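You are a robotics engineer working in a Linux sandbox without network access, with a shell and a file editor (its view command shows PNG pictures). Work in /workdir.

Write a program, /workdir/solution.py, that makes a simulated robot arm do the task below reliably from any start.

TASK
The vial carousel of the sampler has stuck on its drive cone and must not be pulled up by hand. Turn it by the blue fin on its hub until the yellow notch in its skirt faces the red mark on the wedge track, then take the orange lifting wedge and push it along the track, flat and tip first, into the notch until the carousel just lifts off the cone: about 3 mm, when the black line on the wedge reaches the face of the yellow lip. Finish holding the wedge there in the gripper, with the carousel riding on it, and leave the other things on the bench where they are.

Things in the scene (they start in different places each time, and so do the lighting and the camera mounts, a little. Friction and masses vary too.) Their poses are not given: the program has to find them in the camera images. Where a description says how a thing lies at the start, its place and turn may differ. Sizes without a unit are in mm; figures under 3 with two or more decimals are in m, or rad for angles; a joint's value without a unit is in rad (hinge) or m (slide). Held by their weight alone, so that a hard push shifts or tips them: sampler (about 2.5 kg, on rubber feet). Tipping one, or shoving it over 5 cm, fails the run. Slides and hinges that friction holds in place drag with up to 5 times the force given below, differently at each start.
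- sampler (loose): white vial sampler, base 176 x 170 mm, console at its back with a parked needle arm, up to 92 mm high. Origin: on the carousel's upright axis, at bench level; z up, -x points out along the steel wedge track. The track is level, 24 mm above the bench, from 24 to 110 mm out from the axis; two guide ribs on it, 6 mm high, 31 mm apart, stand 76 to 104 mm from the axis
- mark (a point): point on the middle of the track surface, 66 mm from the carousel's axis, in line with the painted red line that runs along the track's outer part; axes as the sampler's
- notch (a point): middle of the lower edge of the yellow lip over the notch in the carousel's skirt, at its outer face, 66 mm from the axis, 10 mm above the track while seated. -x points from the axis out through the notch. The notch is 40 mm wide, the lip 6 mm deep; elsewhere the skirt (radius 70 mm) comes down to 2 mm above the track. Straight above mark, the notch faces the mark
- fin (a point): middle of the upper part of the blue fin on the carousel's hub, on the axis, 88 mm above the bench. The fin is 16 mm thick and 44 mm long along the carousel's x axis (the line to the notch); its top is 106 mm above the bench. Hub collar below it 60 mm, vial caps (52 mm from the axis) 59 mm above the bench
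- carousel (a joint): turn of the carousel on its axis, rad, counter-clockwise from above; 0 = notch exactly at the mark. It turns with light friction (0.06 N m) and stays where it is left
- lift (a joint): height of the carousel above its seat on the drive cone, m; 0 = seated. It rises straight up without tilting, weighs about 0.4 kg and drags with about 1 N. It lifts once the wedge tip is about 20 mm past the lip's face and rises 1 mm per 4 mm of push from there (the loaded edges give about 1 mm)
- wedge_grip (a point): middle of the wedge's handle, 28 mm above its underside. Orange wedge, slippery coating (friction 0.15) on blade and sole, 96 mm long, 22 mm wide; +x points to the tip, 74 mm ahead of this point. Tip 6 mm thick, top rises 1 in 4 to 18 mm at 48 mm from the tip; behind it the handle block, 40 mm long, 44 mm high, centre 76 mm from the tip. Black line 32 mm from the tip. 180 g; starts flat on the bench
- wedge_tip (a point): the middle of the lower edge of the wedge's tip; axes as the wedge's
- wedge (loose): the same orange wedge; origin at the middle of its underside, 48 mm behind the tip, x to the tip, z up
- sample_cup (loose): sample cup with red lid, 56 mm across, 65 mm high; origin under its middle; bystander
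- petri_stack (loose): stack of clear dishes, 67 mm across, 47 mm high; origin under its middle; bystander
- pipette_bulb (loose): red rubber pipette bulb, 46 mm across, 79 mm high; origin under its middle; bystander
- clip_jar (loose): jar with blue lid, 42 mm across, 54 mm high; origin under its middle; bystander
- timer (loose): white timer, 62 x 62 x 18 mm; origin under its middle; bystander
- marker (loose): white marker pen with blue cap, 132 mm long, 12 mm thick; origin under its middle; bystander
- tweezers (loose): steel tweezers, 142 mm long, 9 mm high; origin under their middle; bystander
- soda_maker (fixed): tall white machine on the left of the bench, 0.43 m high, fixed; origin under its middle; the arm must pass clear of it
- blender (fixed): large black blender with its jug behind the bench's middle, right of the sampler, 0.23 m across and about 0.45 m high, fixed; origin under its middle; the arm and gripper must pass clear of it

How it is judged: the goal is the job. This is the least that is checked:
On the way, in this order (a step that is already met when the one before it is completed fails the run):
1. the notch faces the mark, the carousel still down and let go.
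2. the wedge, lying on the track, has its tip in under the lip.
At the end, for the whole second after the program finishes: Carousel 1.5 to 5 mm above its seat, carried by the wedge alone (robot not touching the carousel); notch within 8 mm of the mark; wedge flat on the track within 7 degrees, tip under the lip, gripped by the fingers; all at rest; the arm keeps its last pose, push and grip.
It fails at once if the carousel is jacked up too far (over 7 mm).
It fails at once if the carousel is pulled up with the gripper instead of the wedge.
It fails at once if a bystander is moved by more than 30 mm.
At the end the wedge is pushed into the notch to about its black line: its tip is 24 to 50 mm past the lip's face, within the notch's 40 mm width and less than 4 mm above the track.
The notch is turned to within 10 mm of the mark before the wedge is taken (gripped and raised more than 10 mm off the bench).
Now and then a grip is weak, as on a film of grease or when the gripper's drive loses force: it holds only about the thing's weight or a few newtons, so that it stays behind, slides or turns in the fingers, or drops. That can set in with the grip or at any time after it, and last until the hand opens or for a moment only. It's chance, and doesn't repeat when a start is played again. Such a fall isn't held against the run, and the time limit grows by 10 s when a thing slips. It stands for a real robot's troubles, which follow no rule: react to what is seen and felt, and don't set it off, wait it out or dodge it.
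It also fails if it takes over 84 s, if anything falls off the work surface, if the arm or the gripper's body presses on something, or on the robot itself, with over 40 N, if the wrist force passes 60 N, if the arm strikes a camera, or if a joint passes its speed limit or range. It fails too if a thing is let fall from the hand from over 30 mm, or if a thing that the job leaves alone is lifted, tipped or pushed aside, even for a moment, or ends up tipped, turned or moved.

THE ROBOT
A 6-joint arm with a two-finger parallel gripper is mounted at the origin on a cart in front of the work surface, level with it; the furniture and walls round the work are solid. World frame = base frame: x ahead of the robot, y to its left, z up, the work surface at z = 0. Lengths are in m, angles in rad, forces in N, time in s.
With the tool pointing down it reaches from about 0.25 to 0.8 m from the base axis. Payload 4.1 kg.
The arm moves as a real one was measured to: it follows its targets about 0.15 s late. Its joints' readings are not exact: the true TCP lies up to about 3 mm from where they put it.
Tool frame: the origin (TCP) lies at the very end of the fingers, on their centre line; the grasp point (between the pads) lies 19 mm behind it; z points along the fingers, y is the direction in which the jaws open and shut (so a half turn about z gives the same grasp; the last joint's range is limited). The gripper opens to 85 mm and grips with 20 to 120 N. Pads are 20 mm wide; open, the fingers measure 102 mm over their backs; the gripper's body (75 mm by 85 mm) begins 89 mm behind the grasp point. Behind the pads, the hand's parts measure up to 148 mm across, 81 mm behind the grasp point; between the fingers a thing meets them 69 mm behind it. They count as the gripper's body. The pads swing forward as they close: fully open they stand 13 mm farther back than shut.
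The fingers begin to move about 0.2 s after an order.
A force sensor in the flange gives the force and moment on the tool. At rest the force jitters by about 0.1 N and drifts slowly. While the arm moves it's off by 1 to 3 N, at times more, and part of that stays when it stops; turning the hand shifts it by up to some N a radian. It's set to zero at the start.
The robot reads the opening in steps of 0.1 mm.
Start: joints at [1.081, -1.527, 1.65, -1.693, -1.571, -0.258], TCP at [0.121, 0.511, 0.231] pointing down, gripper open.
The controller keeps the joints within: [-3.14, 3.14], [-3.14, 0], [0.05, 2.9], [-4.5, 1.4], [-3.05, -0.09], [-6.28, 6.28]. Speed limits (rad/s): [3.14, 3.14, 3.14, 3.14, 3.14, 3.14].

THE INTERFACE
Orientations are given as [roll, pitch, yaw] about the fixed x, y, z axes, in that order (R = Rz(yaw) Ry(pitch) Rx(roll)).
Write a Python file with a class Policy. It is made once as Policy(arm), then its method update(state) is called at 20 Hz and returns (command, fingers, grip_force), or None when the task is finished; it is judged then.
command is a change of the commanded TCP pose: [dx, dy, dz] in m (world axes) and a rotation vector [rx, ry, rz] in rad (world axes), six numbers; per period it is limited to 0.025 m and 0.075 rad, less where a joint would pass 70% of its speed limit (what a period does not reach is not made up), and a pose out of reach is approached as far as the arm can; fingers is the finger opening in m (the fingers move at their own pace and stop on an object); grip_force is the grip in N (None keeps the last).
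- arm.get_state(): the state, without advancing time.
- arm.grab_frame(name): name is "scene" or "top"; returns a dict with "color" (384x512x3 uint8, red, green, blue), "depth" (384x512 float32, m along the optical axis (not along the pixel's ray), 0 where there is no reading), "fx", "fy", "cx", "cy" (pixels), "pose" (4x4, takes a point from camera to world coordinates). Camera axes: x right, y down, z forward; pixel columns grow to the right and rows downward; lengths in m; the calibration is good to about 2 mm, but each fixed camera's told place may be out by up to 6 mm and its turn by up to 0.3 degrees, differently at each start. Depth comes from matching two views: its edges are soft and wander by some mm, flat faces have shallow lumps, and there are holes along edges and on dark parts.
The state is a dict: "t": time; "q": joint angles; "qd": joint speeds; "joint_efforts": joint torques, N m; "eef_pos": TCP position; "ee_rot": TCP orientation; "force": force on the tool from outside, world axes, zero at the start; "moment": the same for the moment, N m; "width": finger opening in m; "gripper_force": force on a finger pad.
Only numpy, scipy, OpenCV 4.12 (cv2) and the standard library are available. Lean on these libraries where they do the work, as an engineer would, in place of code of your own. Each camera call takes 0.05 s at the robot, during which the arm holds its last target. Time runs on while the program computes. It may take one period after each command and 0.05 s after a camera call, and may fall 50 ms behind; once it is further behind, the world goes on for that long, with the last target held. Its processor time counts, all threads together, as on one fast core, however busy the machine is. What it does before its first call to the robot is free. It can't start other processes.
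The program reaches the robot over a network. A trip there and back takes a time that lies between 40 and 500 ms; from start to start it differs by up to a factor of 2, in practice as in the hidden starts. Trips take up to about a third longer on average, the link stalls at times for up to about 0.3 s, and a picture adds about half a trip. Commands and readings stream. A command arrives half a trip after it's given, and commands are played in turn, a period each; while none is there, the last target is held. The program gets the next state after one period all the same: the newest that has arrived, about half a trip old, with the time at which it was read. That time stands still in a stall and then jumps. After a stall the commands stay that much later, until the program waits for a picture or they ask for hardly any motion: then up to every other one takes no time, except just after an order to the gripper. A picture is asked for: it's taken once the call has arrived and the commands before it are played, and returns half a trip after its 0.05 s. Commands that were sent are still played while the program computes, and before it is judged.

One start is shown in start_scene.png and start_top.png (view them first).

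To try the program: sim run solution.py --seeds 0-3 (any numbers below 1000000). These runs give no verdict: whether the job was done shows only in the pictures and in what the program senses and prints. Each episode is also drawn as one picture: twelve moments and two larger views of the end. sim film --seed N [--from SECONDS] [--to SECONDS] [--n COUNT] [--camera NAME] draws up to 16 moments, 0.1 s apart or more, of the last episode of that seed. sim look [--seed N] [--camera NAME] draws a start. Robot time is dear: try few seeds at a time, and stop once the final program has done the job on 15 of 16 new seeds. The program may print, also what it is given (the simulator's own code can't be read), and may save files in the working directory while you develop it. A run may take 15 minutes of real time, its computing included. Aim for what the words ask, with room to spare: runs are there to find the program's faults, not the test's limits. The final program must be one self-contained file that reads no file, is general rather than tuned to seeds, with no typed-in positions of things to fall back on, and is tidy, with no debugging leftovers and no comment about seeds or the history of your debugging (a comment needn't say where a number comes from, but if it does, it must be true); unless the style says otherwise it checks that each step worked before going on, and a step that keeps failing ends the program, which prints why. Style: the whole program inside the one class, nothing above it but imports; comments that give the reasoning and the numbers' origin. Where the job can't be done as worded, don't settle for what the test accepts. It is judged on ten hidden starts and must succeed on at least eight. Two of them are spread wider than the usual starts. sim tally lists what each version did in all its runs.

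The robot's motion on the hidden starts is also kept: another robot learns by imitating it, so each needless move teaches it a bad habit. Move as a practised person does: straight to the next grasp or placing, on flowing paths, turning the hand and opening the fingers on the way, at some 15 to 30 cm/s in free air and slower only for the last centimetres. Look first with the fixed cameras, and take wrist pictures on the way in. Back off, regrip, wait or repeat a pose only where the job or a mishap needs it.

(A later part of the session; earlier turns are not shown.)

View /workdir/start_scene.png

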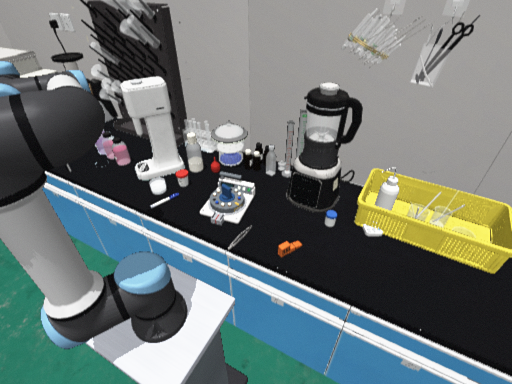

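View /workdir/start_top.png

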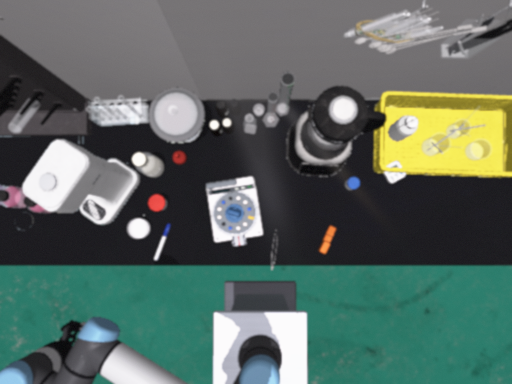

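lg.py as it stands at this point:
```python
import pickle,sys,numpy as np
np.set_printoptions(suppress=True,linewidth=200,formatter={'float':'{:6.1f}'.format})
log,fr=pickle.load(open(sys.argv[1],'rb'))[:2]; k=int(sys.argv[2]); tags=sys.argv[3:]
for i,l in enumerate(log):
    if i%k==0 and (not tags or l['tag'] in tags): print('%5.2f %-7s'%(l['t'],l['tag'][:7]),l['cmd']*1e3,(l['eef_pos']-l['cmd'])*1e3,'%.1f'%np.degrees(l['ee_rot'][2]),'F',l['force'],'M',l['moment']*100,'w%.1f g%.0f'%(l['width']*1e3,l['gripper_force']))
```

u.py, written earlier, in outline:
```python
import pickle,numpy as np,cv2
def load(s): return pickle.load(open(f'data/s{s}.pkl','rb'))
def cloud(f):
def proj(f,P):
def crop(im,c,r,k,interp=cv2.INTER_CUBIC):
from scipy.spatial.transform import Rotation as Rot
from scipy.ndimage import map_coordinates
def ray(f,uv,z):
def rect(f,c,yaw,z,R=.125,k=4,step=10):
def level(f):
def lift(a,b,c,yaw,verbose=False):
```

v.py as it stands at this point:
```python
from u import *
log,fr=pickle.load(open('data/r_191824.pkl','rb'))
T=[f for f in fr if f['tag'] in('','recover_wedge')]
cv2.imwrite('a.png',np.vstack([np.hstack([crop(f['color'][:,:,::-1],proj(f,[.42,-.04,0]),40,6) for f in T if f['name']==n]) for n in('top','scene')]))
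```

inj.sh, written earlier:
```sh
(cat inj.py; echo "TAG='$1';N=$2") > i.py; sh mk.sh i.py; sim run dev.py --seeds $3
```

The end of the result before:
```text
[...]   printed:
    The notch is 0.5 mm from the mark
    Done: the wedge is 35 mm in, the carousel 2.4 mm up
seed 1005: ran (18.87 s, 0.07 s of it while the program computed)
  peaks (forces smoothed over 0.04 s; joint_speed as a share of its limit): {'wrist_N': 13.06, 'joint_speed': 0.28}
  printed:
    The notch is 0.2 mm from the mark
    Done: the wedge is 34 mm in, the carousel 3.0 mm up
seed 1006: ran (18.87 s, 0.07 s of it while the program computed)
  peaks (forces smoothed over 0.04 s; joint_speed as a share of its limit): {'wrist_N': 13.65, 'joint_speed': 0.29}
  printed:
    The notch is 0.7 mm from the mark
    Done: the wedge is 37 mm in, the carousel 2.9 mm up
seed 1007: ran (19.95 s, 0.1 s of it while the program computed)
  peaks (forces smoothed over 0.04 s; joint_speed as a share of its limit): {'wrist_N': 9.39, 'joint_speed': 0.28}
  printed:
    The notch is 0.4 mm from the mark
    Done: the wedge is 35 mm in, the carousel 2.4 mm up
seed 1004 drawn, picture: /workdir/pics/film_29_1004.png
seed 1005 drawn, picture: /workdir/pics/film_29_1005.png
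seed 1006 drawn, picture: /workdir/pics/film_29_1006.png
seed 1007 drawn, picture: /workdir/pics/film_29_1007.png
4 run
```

```bash
cd /workdir; sh inj.sh push 6 20; sh inj.sh push 14 21; sh inj.sh land 18 22
```

View /workdir/pics/film_29_1004.png

```text
seed 20: ran (28.23 s, 0.28 s of it while the program computed)
  peaks (forces smoothed over 0.04 s; joint_speed as a share of its limit): {'wrist_N': 10.3, 'joint_speed': 0.28}
  printed:
      sampler (array([566.9, 180.2,   0. ]), array([ 1. , 46.1]))
      fit [ 433.6 -433.1    0. ] [0. 0. 8.] d [-2.3  2.3  0. ] mis 0.036
      sampler (array([567.1, 179.6,   0. ]), array([1.1, 0.3]))
    The notch is 0.3 mm from the mark
      fit [418.1 176.5  33. ] [ 0.  -3.9  1.1] d [ 1.  -0.3 -0. ] mis 0.029
      INJECT 15.6833
    Taking the wedge again: it slipped on the track
      fit [359.8 174.3  -1.2] [ 1.5 -0.4  0.4] d [-2.3  0.3 -1.2] mis 0.027
      fit [359.8 174.4  -1.2] [ 1.6 -0.4  0.3] d [-2.3 12.2 16.3] mis 0.027
      fit [359.4 173.4   0. ] [0.  0.  0.9] d [-0.3 -0.9  0. ] mis 0.029
      fit [417.2 176.8  31.8] [-0.  -1.2  1.1] d [ 0.2  0.1 -1.2] mis 0.023
      fit [460.2 176.5  24. ] [ 0.   0.  -0.8] d [-1. -1.  0.] mis 0.034
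      lift 3.0 cmd depth 34.1 z 38.8
    Done: the wedge is 33 mm in, the carousel 3.0 mm up
       >turn_ca 0.0, await_gr 3.6, turn_car 4.2, open_fin 5.7, >reach_w 6.1, reach_we 9.8, await_gr 9.8, >carry 10.3, land 14.0, push 15.4, set_down 16.0, open_fin 16.6, recover_ 17.1, >reach_w 18.6, reach_we 20.9, await_gr 21.0, >carry 21.4, land 22.8, push 24.1, trim_lif 26.5, run 26.6
       data/r_206102.pkl
seed 20 drawn, picture: /workdir/pics/film_30_20.png
1 run
seed 21: ran (19.18 s, 0.07 s of it while the program computed)
  peaks (forces smoothed over 0.04 s; joint_speed as a share of its limit): {'wrist_N': 33.05, 'joint_speed': 0.32}
  printed:
      sampler (array([537.9, 131.5,   0. ]), array([-16.3,  55.4]))
      fit [ 491.7 -398.5    0. ] [ 0.   0.  34.6] d [-1.3  3.3  0. ] mis 0.062
      sampler (array([535.6, 133.3,   0. ]), array([-16.4,   0.8]))
    The notch is 0.9 mm from the mark
      graze 3 await_grip
      fit [392.7 175.4  31.3] [  0.   -0.2 -16.4] d [ 1.1  0.  -1.7] mis 0.030
      INJECT 15.9
      fit [423.4 166.1  24. ] [  0.    0.  -12.9] d [-5.7 -0.3  0. ] mis 0.031
      lift 2.5 cmd depth 28.8 z 38.2
    Done: the wedge is 23 mm in, the carousel 2.5 mm up
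       >turn_ca 0.0, await_gr 3.6, turn_car 4.2, open_fin 5.8, >reach_w 6.3, reach_we 9.6, await_gr 9.7, >carry 10.1, land 13.8, push 15.2, trim_lif 17.4, run 17.6
       data/r_206733.pkl
seed 21 drawn, picture: /workdir/pics/film_31_21.png
1 run
seed 22: ran (32.24 s, 0.11 s of it while the program computed)
  peaks (forces smoothed over 0.04 s; joint_speed as a share of its limit): {'wrist_N': 14.62, 'joint_speed': 0.28}
  printed:
      sampler (array([494.5,  84.7,   0. ]), array([ 6. , 48.3]))
      fit [ 481.7 -253.1    0. ] [  0.    0.  -27.2] d [-1.4  0.3  0. ] mis 0.027
      sampler (array([493.8,  86.1,   0. ]), array([6. , 0.2]))
    The notch is 0.3 mm from the mark
      fit [344.6  70.6  32.6] [ 0.  -1.3  6. ] d [-0.   0.  -0.4] mis 0.019
      INJECT 13.4167
    Taking the wedge again: it slipped over the track
      fit [325.4 176.8   3.8] [  0.  -20.4   6. ] d [ -9.3   1.3 -16.2] mis 0.068
      fit [315.6 174.7   0. ] [0.  0.  5.6] d [-19.3   0.3   0. ] mis 0.070
    Taking the wedge again: it slipped on the way
      fit [334.  184.   -0.5] [-0.   0.5  5.6] d [-1.7 -0.4 -6.3] mis 0.025
      fit [336.2 184.7   0. ] [0. 0. 5.] d [0.6 0.1 0. ] mis 0.020
    Taking the wedge again: it slipped on the way
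      fit [335.7 184.    1.4] [0.  0.1 5. ] d [-0.5 -0.6 -4.4] mis 0.028
      fit [336.3 185.    0. ] [0.  0.  4.2] d [0.1 0.4 0. ] mis 0.019
      fit [343.9  70.6  31.9] [ 0.  -0.3  6. ] d [-0.7  0.1 -1.1] mis 0.021
      fit [391.8  75.1  24. ] [0.  0.  5.7] d [ 0.3 -0.4  0. ] mis 0.036
      lift 2.3 cmd depth 37.1 z 38.5
    Done: the wedge is 37 mm in, the carousel 2.3 mm up
       >turn_ca 0.0, await_gr 3.7, turn_car 4.3, open_fin 5.8, >reach_w 6.4, reach_we 9.0, await_gr 9.1, >carry 9.6, land 12.3, set_down 13.8, open_fin 15.9, >reach_w 16.4, reach_we 18.2, await_gr 18.3, >carry 18.8, set_down 19.1, open_fin 20.1, >reach_w 20.5, reach_we 21.3, await_gr 21.3, >carry 21.8, set_down 22.2, open_fin 23.0, >reach_w 23.4, reach_we 24.2, await_gr 24.2, >carry 24.7, land 26.4, push 27.8, trim_lif 30.4, run 30.5
       data/r_207929.pkl
seed 22 drawn, picture: /workdir/pics/film_32_22.png
1 run
```

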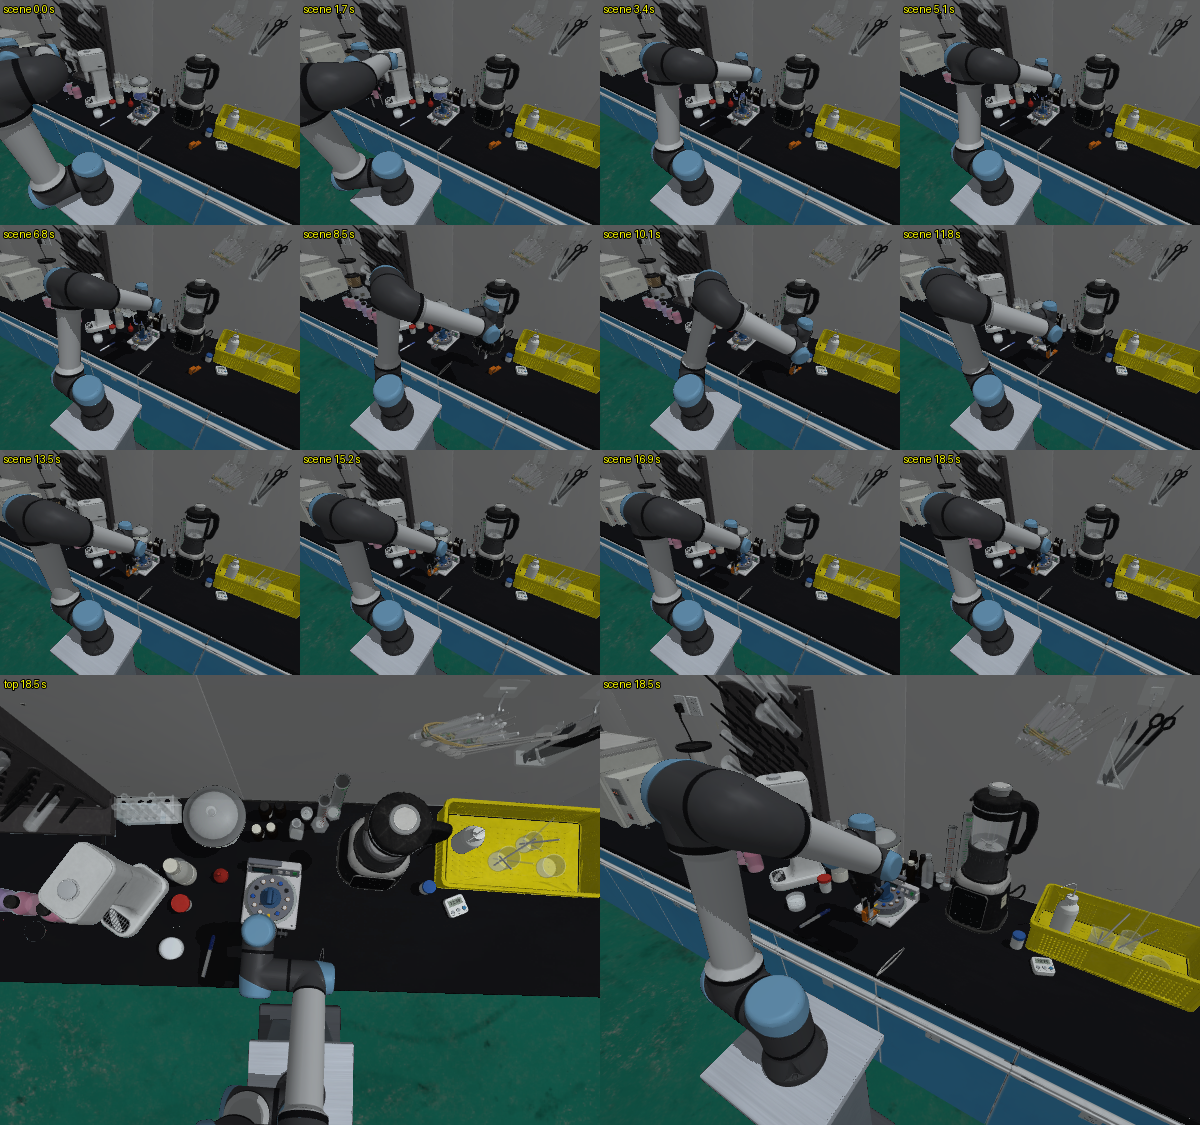

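```bash
cd /workdir; python3 lg.py data/r_206733.pkl 2 push trim_lift; python3 lg.py data/r_207929.pkl 2 | awk '($1>13.6&&$1<16.8)||($1>18&&$1<19.4)||($1>21.6&&$1<22.5)'
cat > v.py <<'E'
from u import *
log,fr=pickle.load(open('data/r_207929.pkl','rb'))
T=[crop(f['color'][:,:,::-1],proj(f,f['pos']),30,7) for f in fr if f['name']=='scene'][3:10]
f=pickle.load(open('data/r_206733.pkl','rb'))[1][-1]; T.append(crop(f['color'][:,:,::-1],proj(f,f['pos']),30,7))
cv2.imwrite('a.png',np.vstack([np.hstack(T[:4]),np.hstack(T[4:])]))
E
python3 v.py; sim tally | tail -6
```

View /workdir/a.png

```text
15.30 push    [ 392.4  175.5   38.2] [  -0.6    0.2   -0.1] -16.4 F [  -1.0   -1.7    4.0] M [  -2.9    3.1    3.3] w19.0 g60
15.40 push    [ 394.0  175.0   38.2] [  -2.0    0.7   -0.3] -16.4 F [  -1.4   -1.7    7.0] M [  -3.3    4.9    3.4] w19.0 g60
15.50 push    [ 396.0  174.4   38.2] [  -3.8    1.3   -0.3] -16.4 F [  -1.0   -2.0    6.2] M [  -3.3  -15.1    4.1] w19.0 g60
15.60 push    [ 397.9  173.8   38.2] [  -5.4    1.7   -0.0] -16.4 F [  -0.8   -1.9    2.1] M [   5.6    2.3    5.1] w19.0 g60
15.69 push    [ 399.8  173.3   38.2] [  -6.3    1.9    0.0] -16.4 F [  -0.4   -1.4    1.5] M [   2.7   -0.1    5.2] w19.0 g60
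15.80 push    [ 401.7  172.7   38.2] [  -6.4    1.9    0.1] -16.4 F [  -0.8   -1.3    1.4] M [   1.3   -1.3    5.6] w19.0 g60
15.90 push    [ 403.6  172.1   38.2] [  -6.5    1.9    0.1] -16.4 F [  -0.8   -1.4    1.0] M [   0.7   -3.4    5.0] w19.0 g60
16.00 push    [ 405.6  171.6   38.2] [  -6.5    2.0    0.1] -16.4 F [  -0.9   -1.6    0.9] M [   0.6   -2.9    5.2] w19.0 g60
16.10 push    [ 407.5  171.0   38.2] [  -6.5    2.0    0.1] -16.4 F [  -0.6   -1.5    1.0] M [   0.4   -3.0    4.2] w19.0 g60
16.20 push    [ 409.4  170.4   38.2] [  -6.5    2.0    0.1] -16.4 F [  -0.5   -1.1    0.9] M [   1.0   -2.8    3.5] w19.0 g60
16.30 push    [ 411.3  169.9   38.2] [  -6.6    1.9    0.0] -16.4 F [  -0.3   -1.8   -0.0] M [   3.2   -0.9    5.4] w24.8 g0
16.40 push    [ 413.2  169.3   38.2] [  -6.6    2.0    0.0] -16.4 F [  -0.5   -1.8   -0.0] M [   3.0   -0.9    5.4] w25.9 g0
16.50 push    [ 415.2  168.8   38.2] [  -6.6    2.0    0.0] -16.4 F [  -0.9   -1.8    0.2] M [   3.8   -0.7    7.8] w25.9 g0
16.60 push    [ 417.1  168.2   38.2] [  -6.6    2.0    0.0] -16.4 F [  -3.8   -2.5    6.8] M [ -13.6   73.2    5.7] w20.3 g30
16.70 push    [ 419.0  167.6   38.2] [  -6.4    2.1    0.3] -16.4 F [  -4.2   -1.1    9.9] M [  32.6  109.6    5.2] w18.7 g60
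16.80 push    [ 420.9  167.1   38.2] [  -6.4    2.2    0.4] -16.4 F [  -6.2   -0.3   13.3] M [  45.8  157.5    6.6] w18.7 g60
16.90 push    [ 422.8  166.5   38.2] [  -6.4    2.3    0.5] -16.4 F [  -7.4   -0.0   16.0] M [  58.5  206.7    5.2] w18.7 g61
17.00 push    [ 424.7  165.9   38.2] [  -6.4    2.3    0.7] -16.4 F [  -7.8    0.9   19.0] M [  69.4  241.7    4.5] w18.7 g61
17.10 push    [ 426.7  165.4   38.2] [  -6.3    2.4    0.8] -16.4 F [  -8.3    0.8   21.3] M [  74.6  257.3    5.8] w18.7 g61
17.20 push    [ 427.9  165.0   38.2] [  -5.5    2.2    0.9] -16.4 F [  -9.4    0.8   24.1] M [  80.1  274.0    6.3] w18.7 g62
17.30 push    [ 428.6  164.8   38.2] [  -4.2    1.9    1.0] -16.4 F [  -9.3    0.9   25.7] M [  85.8  291.4    6.1] w18.7 g62
17.40 trim_li [ 428.9  164.7   38.2] [  -2.5    1.4    1.2] -16.4 F [  -9.9    0.9   27.9] M [  89.3  305.8    7.0] w18.7 g62
17.50 trim_li [ 428.9  164.7   38.2] [  -0.9    1.0    1.3] -16.4 F [  -9.8    1.2   29.5] M [  92.4  319.3    6.1] w18.7 g62
13.62 land    [ 344.6   70.6   37.4] [  -0.1    0.0    1.3] 6.0 F [  -0.2    1.8   -0.8] M [   5.6    2.0    5.0] w19.0 g59
13.71 land    [ 344.6   70.6   37.0] [  -0.1    0.0    1.4] 6.0 F [  -0.6    1.9    0.8] M [   5.7    3.9    5.3] w19.0 g59
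13.81 set_dow [ 344.4   70.5   36.9] [   0.3    0.0    1.2] 6.0 F [  -0.6    2.4    0.6] M [   5.0    2.1    5.9] w23.7 g0
13.92 set_dow [ 340.6   70.2   37.9] [   4.0    0.4   -0.3] 6.0 F [  -0.3    2.0    0.5] M [   5.2    0.5    5.9] w25.9 g0
14.01 set_dow [ 331.3   69.2   40.8] [  13.3    1.4   -3.6] 6.0 F [  -0.5    2.0    0.7] M [   5.3    0.3    5.3] w25.9 g0
14.11 set_dow [ 320.1   68.0   44.7] [  24.3    2.5   -7.7] 6.0 F [  -0.6    1.8    2.9] M [  17.5   13.1    4.2] w21.4 g5
14.22 set_dow [ 310.6   68.7   48.2] [  30.8    1.5  -10.5] 6.0 F [   0.2    1.9   -1.2] M [   4.5   -9.1    3.4] w16.0 g59
14.31 set_dow [ 308.2   76.6   49.8] [  26.8   -7.0  -10.2] 6.0 F [   0.5    1.6   -2.4] M [   3.9   -6.9    3.0] w16.0 g59
14.42 set_dow [ 311.3   90.3   50.0] [  13.1  -21.8   -6.8] 6.0 F [   0.1    1.7   -1.8] M [  -0.1   -0.0    2.7] w16.0 g59
14.52 set_dow [ 315.3  104.7   50.0] [  -0.1  -35.7   -3.4] 5.9 F [  -0.5    1.3   -1.4] M [  -6.2   11.6    3.9] w16.0 g59
14.62 set_dow [ 319.2  119.2   50.0] [  -8.6  -44.7   -1.2] 5.9 F [  -0.2    0.9   -1.8] M [ -10.5   12.5    2.6] w16.0 g59
14.71 set_dow [ 323.2  133.7   50.0] [ -12.1  -49.4   -0.4] 5.9 F [  -1.1    1.0   -2.0] M [  -4.5    7.7    4.9] w16.0 g59
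14.82 set_dow [ 327.1  148.2   50.0] [ -13.0  -49.6   -0.0] 5.9 F [  -0.5    1.9   -1.1] M [   2.6    2.2    4.4] w16.0 g59
14.91 set_dow [ 331.0  162.4   49.8] [ -13.6  -50.9    0.2] 6.0 F [  -1.5    1.3   -1.7] M [   1.3    1.5    4.1] w16.0 g59
15.01 set_dow [ 333.9  172.9   47.1] [ -12.6  -47.0    2.9] 6.0 F [  -0.5    2.6   -1.8] M [   3.8    0.3    4.4] w16.0 g59
15.12 set_dow [ 334.8  176.3   40.1] [  -9.3  -34.7    9.9] 6.0 F [  -0.9    0.9   -1.4] M [   3.4    0.5    3.5] w16.0 g59
15.22 set_dow [ 334.8  176.4   35.0] [  -5.4  -20.8   14.9] 6.0 F [   0.3    1.5   -1.5] M [   8.2    0.1    3.8] w16.0 g59
15.31 set_dow [ 334.8  176.4   34.0] [  -2.5  -10.0   14.1] 6.0 F [   0.1    2.6   -1.1] M [  15.4   -3.4    4.0] w16.0 g59
15.68 set_dow [ 334.8  176.4   34.0] [  -0.0   -0.1    0.5] 6.0 F [  -1.2    1.1    3.5] M [  -1.5   31.2    4.7] w16.0 g60
15.78 set_dow [ 334.8  176.4   34.0] [   0.1   -0.0    0.3] 6.0 F [  -1.0    1.5    4.3] M [  -3.7   33.1    3.6] w16.0 g60
15.89 set_dow [ 334.8  176.4   34.0] [   0.2   -0.0    0.2] 6.0 F [  -0.9    1.3    5.1] M [  -5.9   32.6    4.2] w16.0 g60
15.99 open_fi [ 334.8  176.4   34.0] [   0.2   -0.0    0.2] 6.0 F [  -0.8    1.1    5.1] M [  -5.9   32.8    4.2] w16.0 g60
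16.09 open_fi [ 334.8  176.4   34.0] [   0.2    0.0    0.2] 6.0 F [  -1.1    1.5    4.7] M [  -7.0   32.2    4.2] w16.0 g60
16.19 open_fi [ 334.8  176.4   34.0] [   0.2    0.0    0.2] 6.0 F [  -0.9    1.4    4.9] M [  -6.6   31.7    4.7] w16.0 g60
16.28 open_fi [ 334.8  176.4   34.0] [   0.2    0.0    0.2] 6.0 F [  -1.0    1.1    4.8] M [  -7.0   32.1    5.0] w16.0 g60
16.38 >reach_ [ 334.8  176.4   34.1] [   0.0   -0.0   -0.0] 6.0 F [  -0.3    1.7    0.5] M [   3.7   -0.2    4.3] w29.5 g0
16.77 >reach_ [ 334.8  176.4   35.0] [   0.0   -0.0   -1.0] 6.0 F [  -0.0    1.6    0.5] M [   4.1   -0.9    4.3] w40.0 g0
18.07 >reach_ [ 315.6  174.7   14.1] [   0.2    0.0   14.8] 5.6 F [  -1.1    1.7    0.1] M [   4.2    0.4    4.3] w40.0 g0
18.17 >reach_ [ 315.6  174.7   14.0] [  -0.0   -0.0    7.5] 5.6 F [  -0.9    1.7    0.2] M [   5.1   -0.8    3.6] w40.0 g0
18.26 await_g [ 315.6  174.7   14.0] [  -0.1   -0.0    3.2] 5.6 F [  -0.3    2.1    0.2] M [   5.4   -1.6    4.9] w40.0 g0
18.35 await_g [ 315.6  174.7   14.0] [  -0.1   -0.0    1.1] 5.6 F [  -0.1    1.8    0.4] M [   5.2   -1.7    3.7] w40.0 g0
18.47 await_g [ 315.6  174.7   14.0] [  -0.0   -0.0    0.3] 5.6 F [   0.1    1.8    0.9] M [   6.2   -1.5    4.6] w40.0 g0
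18.56 await_g [ 315.6  174.7   14.0] [  -0.0   -0.0    0.1] 5.6 F [   0.1    2.0    0.8] M [   4.6   -0.7    2.9] w40.0 g0
18.67 await_g [ 315.6  174.7   14.0] [  -0.0   -0.0    0.0] 5.6 F [   0.2    1.8    0.5] M [   4.4   -1.0    3.9] w26.6 g0
18.76 >carry  [ 315.6  174.7   14.1] [   0.4    0.1    0.3] 5.6 F [  -1.0    2.0    8.7] M [  -0.4   36.8    2.5] w19.0 g59
18.86 >carry  [ 315.6  174.7   15.0] [   0.4    0.1   -0.7] 5.6 F [  -1.4    1.8    8.7] M [   0.1   35.4    2.4] w19.0 g59
18.96 >carry  [ 315.6  174.6   18.1] [   0.3    0.1   -3.9] 5.6 F [  -0.2    1.7   -0.8] M [   4.8    2.8    3.7] w20.3 g33
19.07 >carry  [ 315.6  174.6   19.8] [  -0.0    0.1   -5.7] 5.6 F [  -0.0    1.9   -0.7] M [   5.3   -4.1    5.3] w21.6 g9
19.17 set_dow [ 317.5  175.5   19.8] [  -2.0   -0.9   -5.0] 5.6 F [   0.2    1.6   -0.3] M [   4.7   -0.2    4.4] w21.6 g9
19.25 set_dow [ 325.7  179.6   19.8] [ -10.1   -5.0   -3.3] 5.6 F [  -0.7    1.8   -1.4] M [   4.3    2.5    5.9] w21.6 g8
19.37 set_dow [ 333.8  183.6   19.8] [ -18.1   -9.0   -1.0] 5.6 F [  -0.3    1.8   -1.3] M [  -1.2    6.8    4.9] w21.5 g8
21.61 await_g [ 336.2  184.7   14.0] [  -0.0   -0.0    0.1] 5.0 F [  -0.4    2.0    0.5] M [   5.6    0.5    5.4] w40.0 g0
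21.72 await_g [ 336.2  184.7   14.0] [  -0.0    0.0    0.0] 5.0 F [  -0.4    1.8    0.4] M [   5.5   -0.2    5.3] w26.6 g0
21.81 >carry  [ 336.2  184.7   14.1] [   0.4    0.1    0.3] 5.0 F [  -1.2    1.9    8.0] M [   1.1   31.9    3.5] w19.0 g59
21.92 >carry  [ 336.2  184.7   15.0] [   0.4    0.1   -0.7] 5.0 F [  -1.1    1.8    8.3] M [   1.5   34.0    4.0] w19.0 g59
22.01 >carry  [ 336.2  184.7   18.1] [   0.3    0.1   -3.8] 5.0 F [  -0.3    2.0   -0.8] M [   2.8    3.3    4.9] w20.3 g33
22.11 >carry  [ 336.2  184.6   19.8] [   0.0    0.1   -5.7] 5.0 F [  -0.2    1.9    0.0] M [   7.2   -4.5    5.2] w21.7 g4
22.21 set_dow [ 336.2  184.6   19.8] [  -0.1    0.1   -5.1] 5.0 F [  -0.3    2.1   -0.4] M [   6.0    0.3    4.8] w21.7 g4
22.32 set_dow [ 336.2  184.6   19.8] [  -0.0    0.1   -2.8] 5.0 F [  -0.8    2.0   -0.0] M [   6.4    1.5    6.2] w21.7 g3
22.41 set_dow [ 336.2  184.6   19.8] [   0.0    0.0   -1.1] 5.0 F [   0.3    2.2   -0.6] M [   5.2    1.8    5.2] w21.7 g3
version 9, dev.py: 4 runs, on seeds 7,9,11,17; peak wrist force 18 N, highest fall 1 mm, largest shift of a thing to be left alone 0 mm
version 10, dev.py: 2 runs, on seeds 8,13; peak wrist force 18 N, highest fall 0 mm, largest shift of a thing to be left alone 0 mm
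version 11, solution.py as it stands: 8 runs, on seeds 1000-1007; peak wrist force 16 N, highest fall 0 mm, largest shift of a thing to be left alone 0 mm
version 12, dev.py: 1 runs, on seeds 20; peak wrist force 10 N, highest fall 2 mm, largest shift of a thing to be left alone 0 mm
version 13, dev.py: 1 runs, on seeds 21; peak wrist force 33 N, highest fall 0 mm, largest shift of a thing to be left alone 0 mm
version 14, dev.py: 1 runs, on seeds 22; peak wrist force 15 N, highest fall 3 mm, largest shift of a thing to be left alone 0 mm
```

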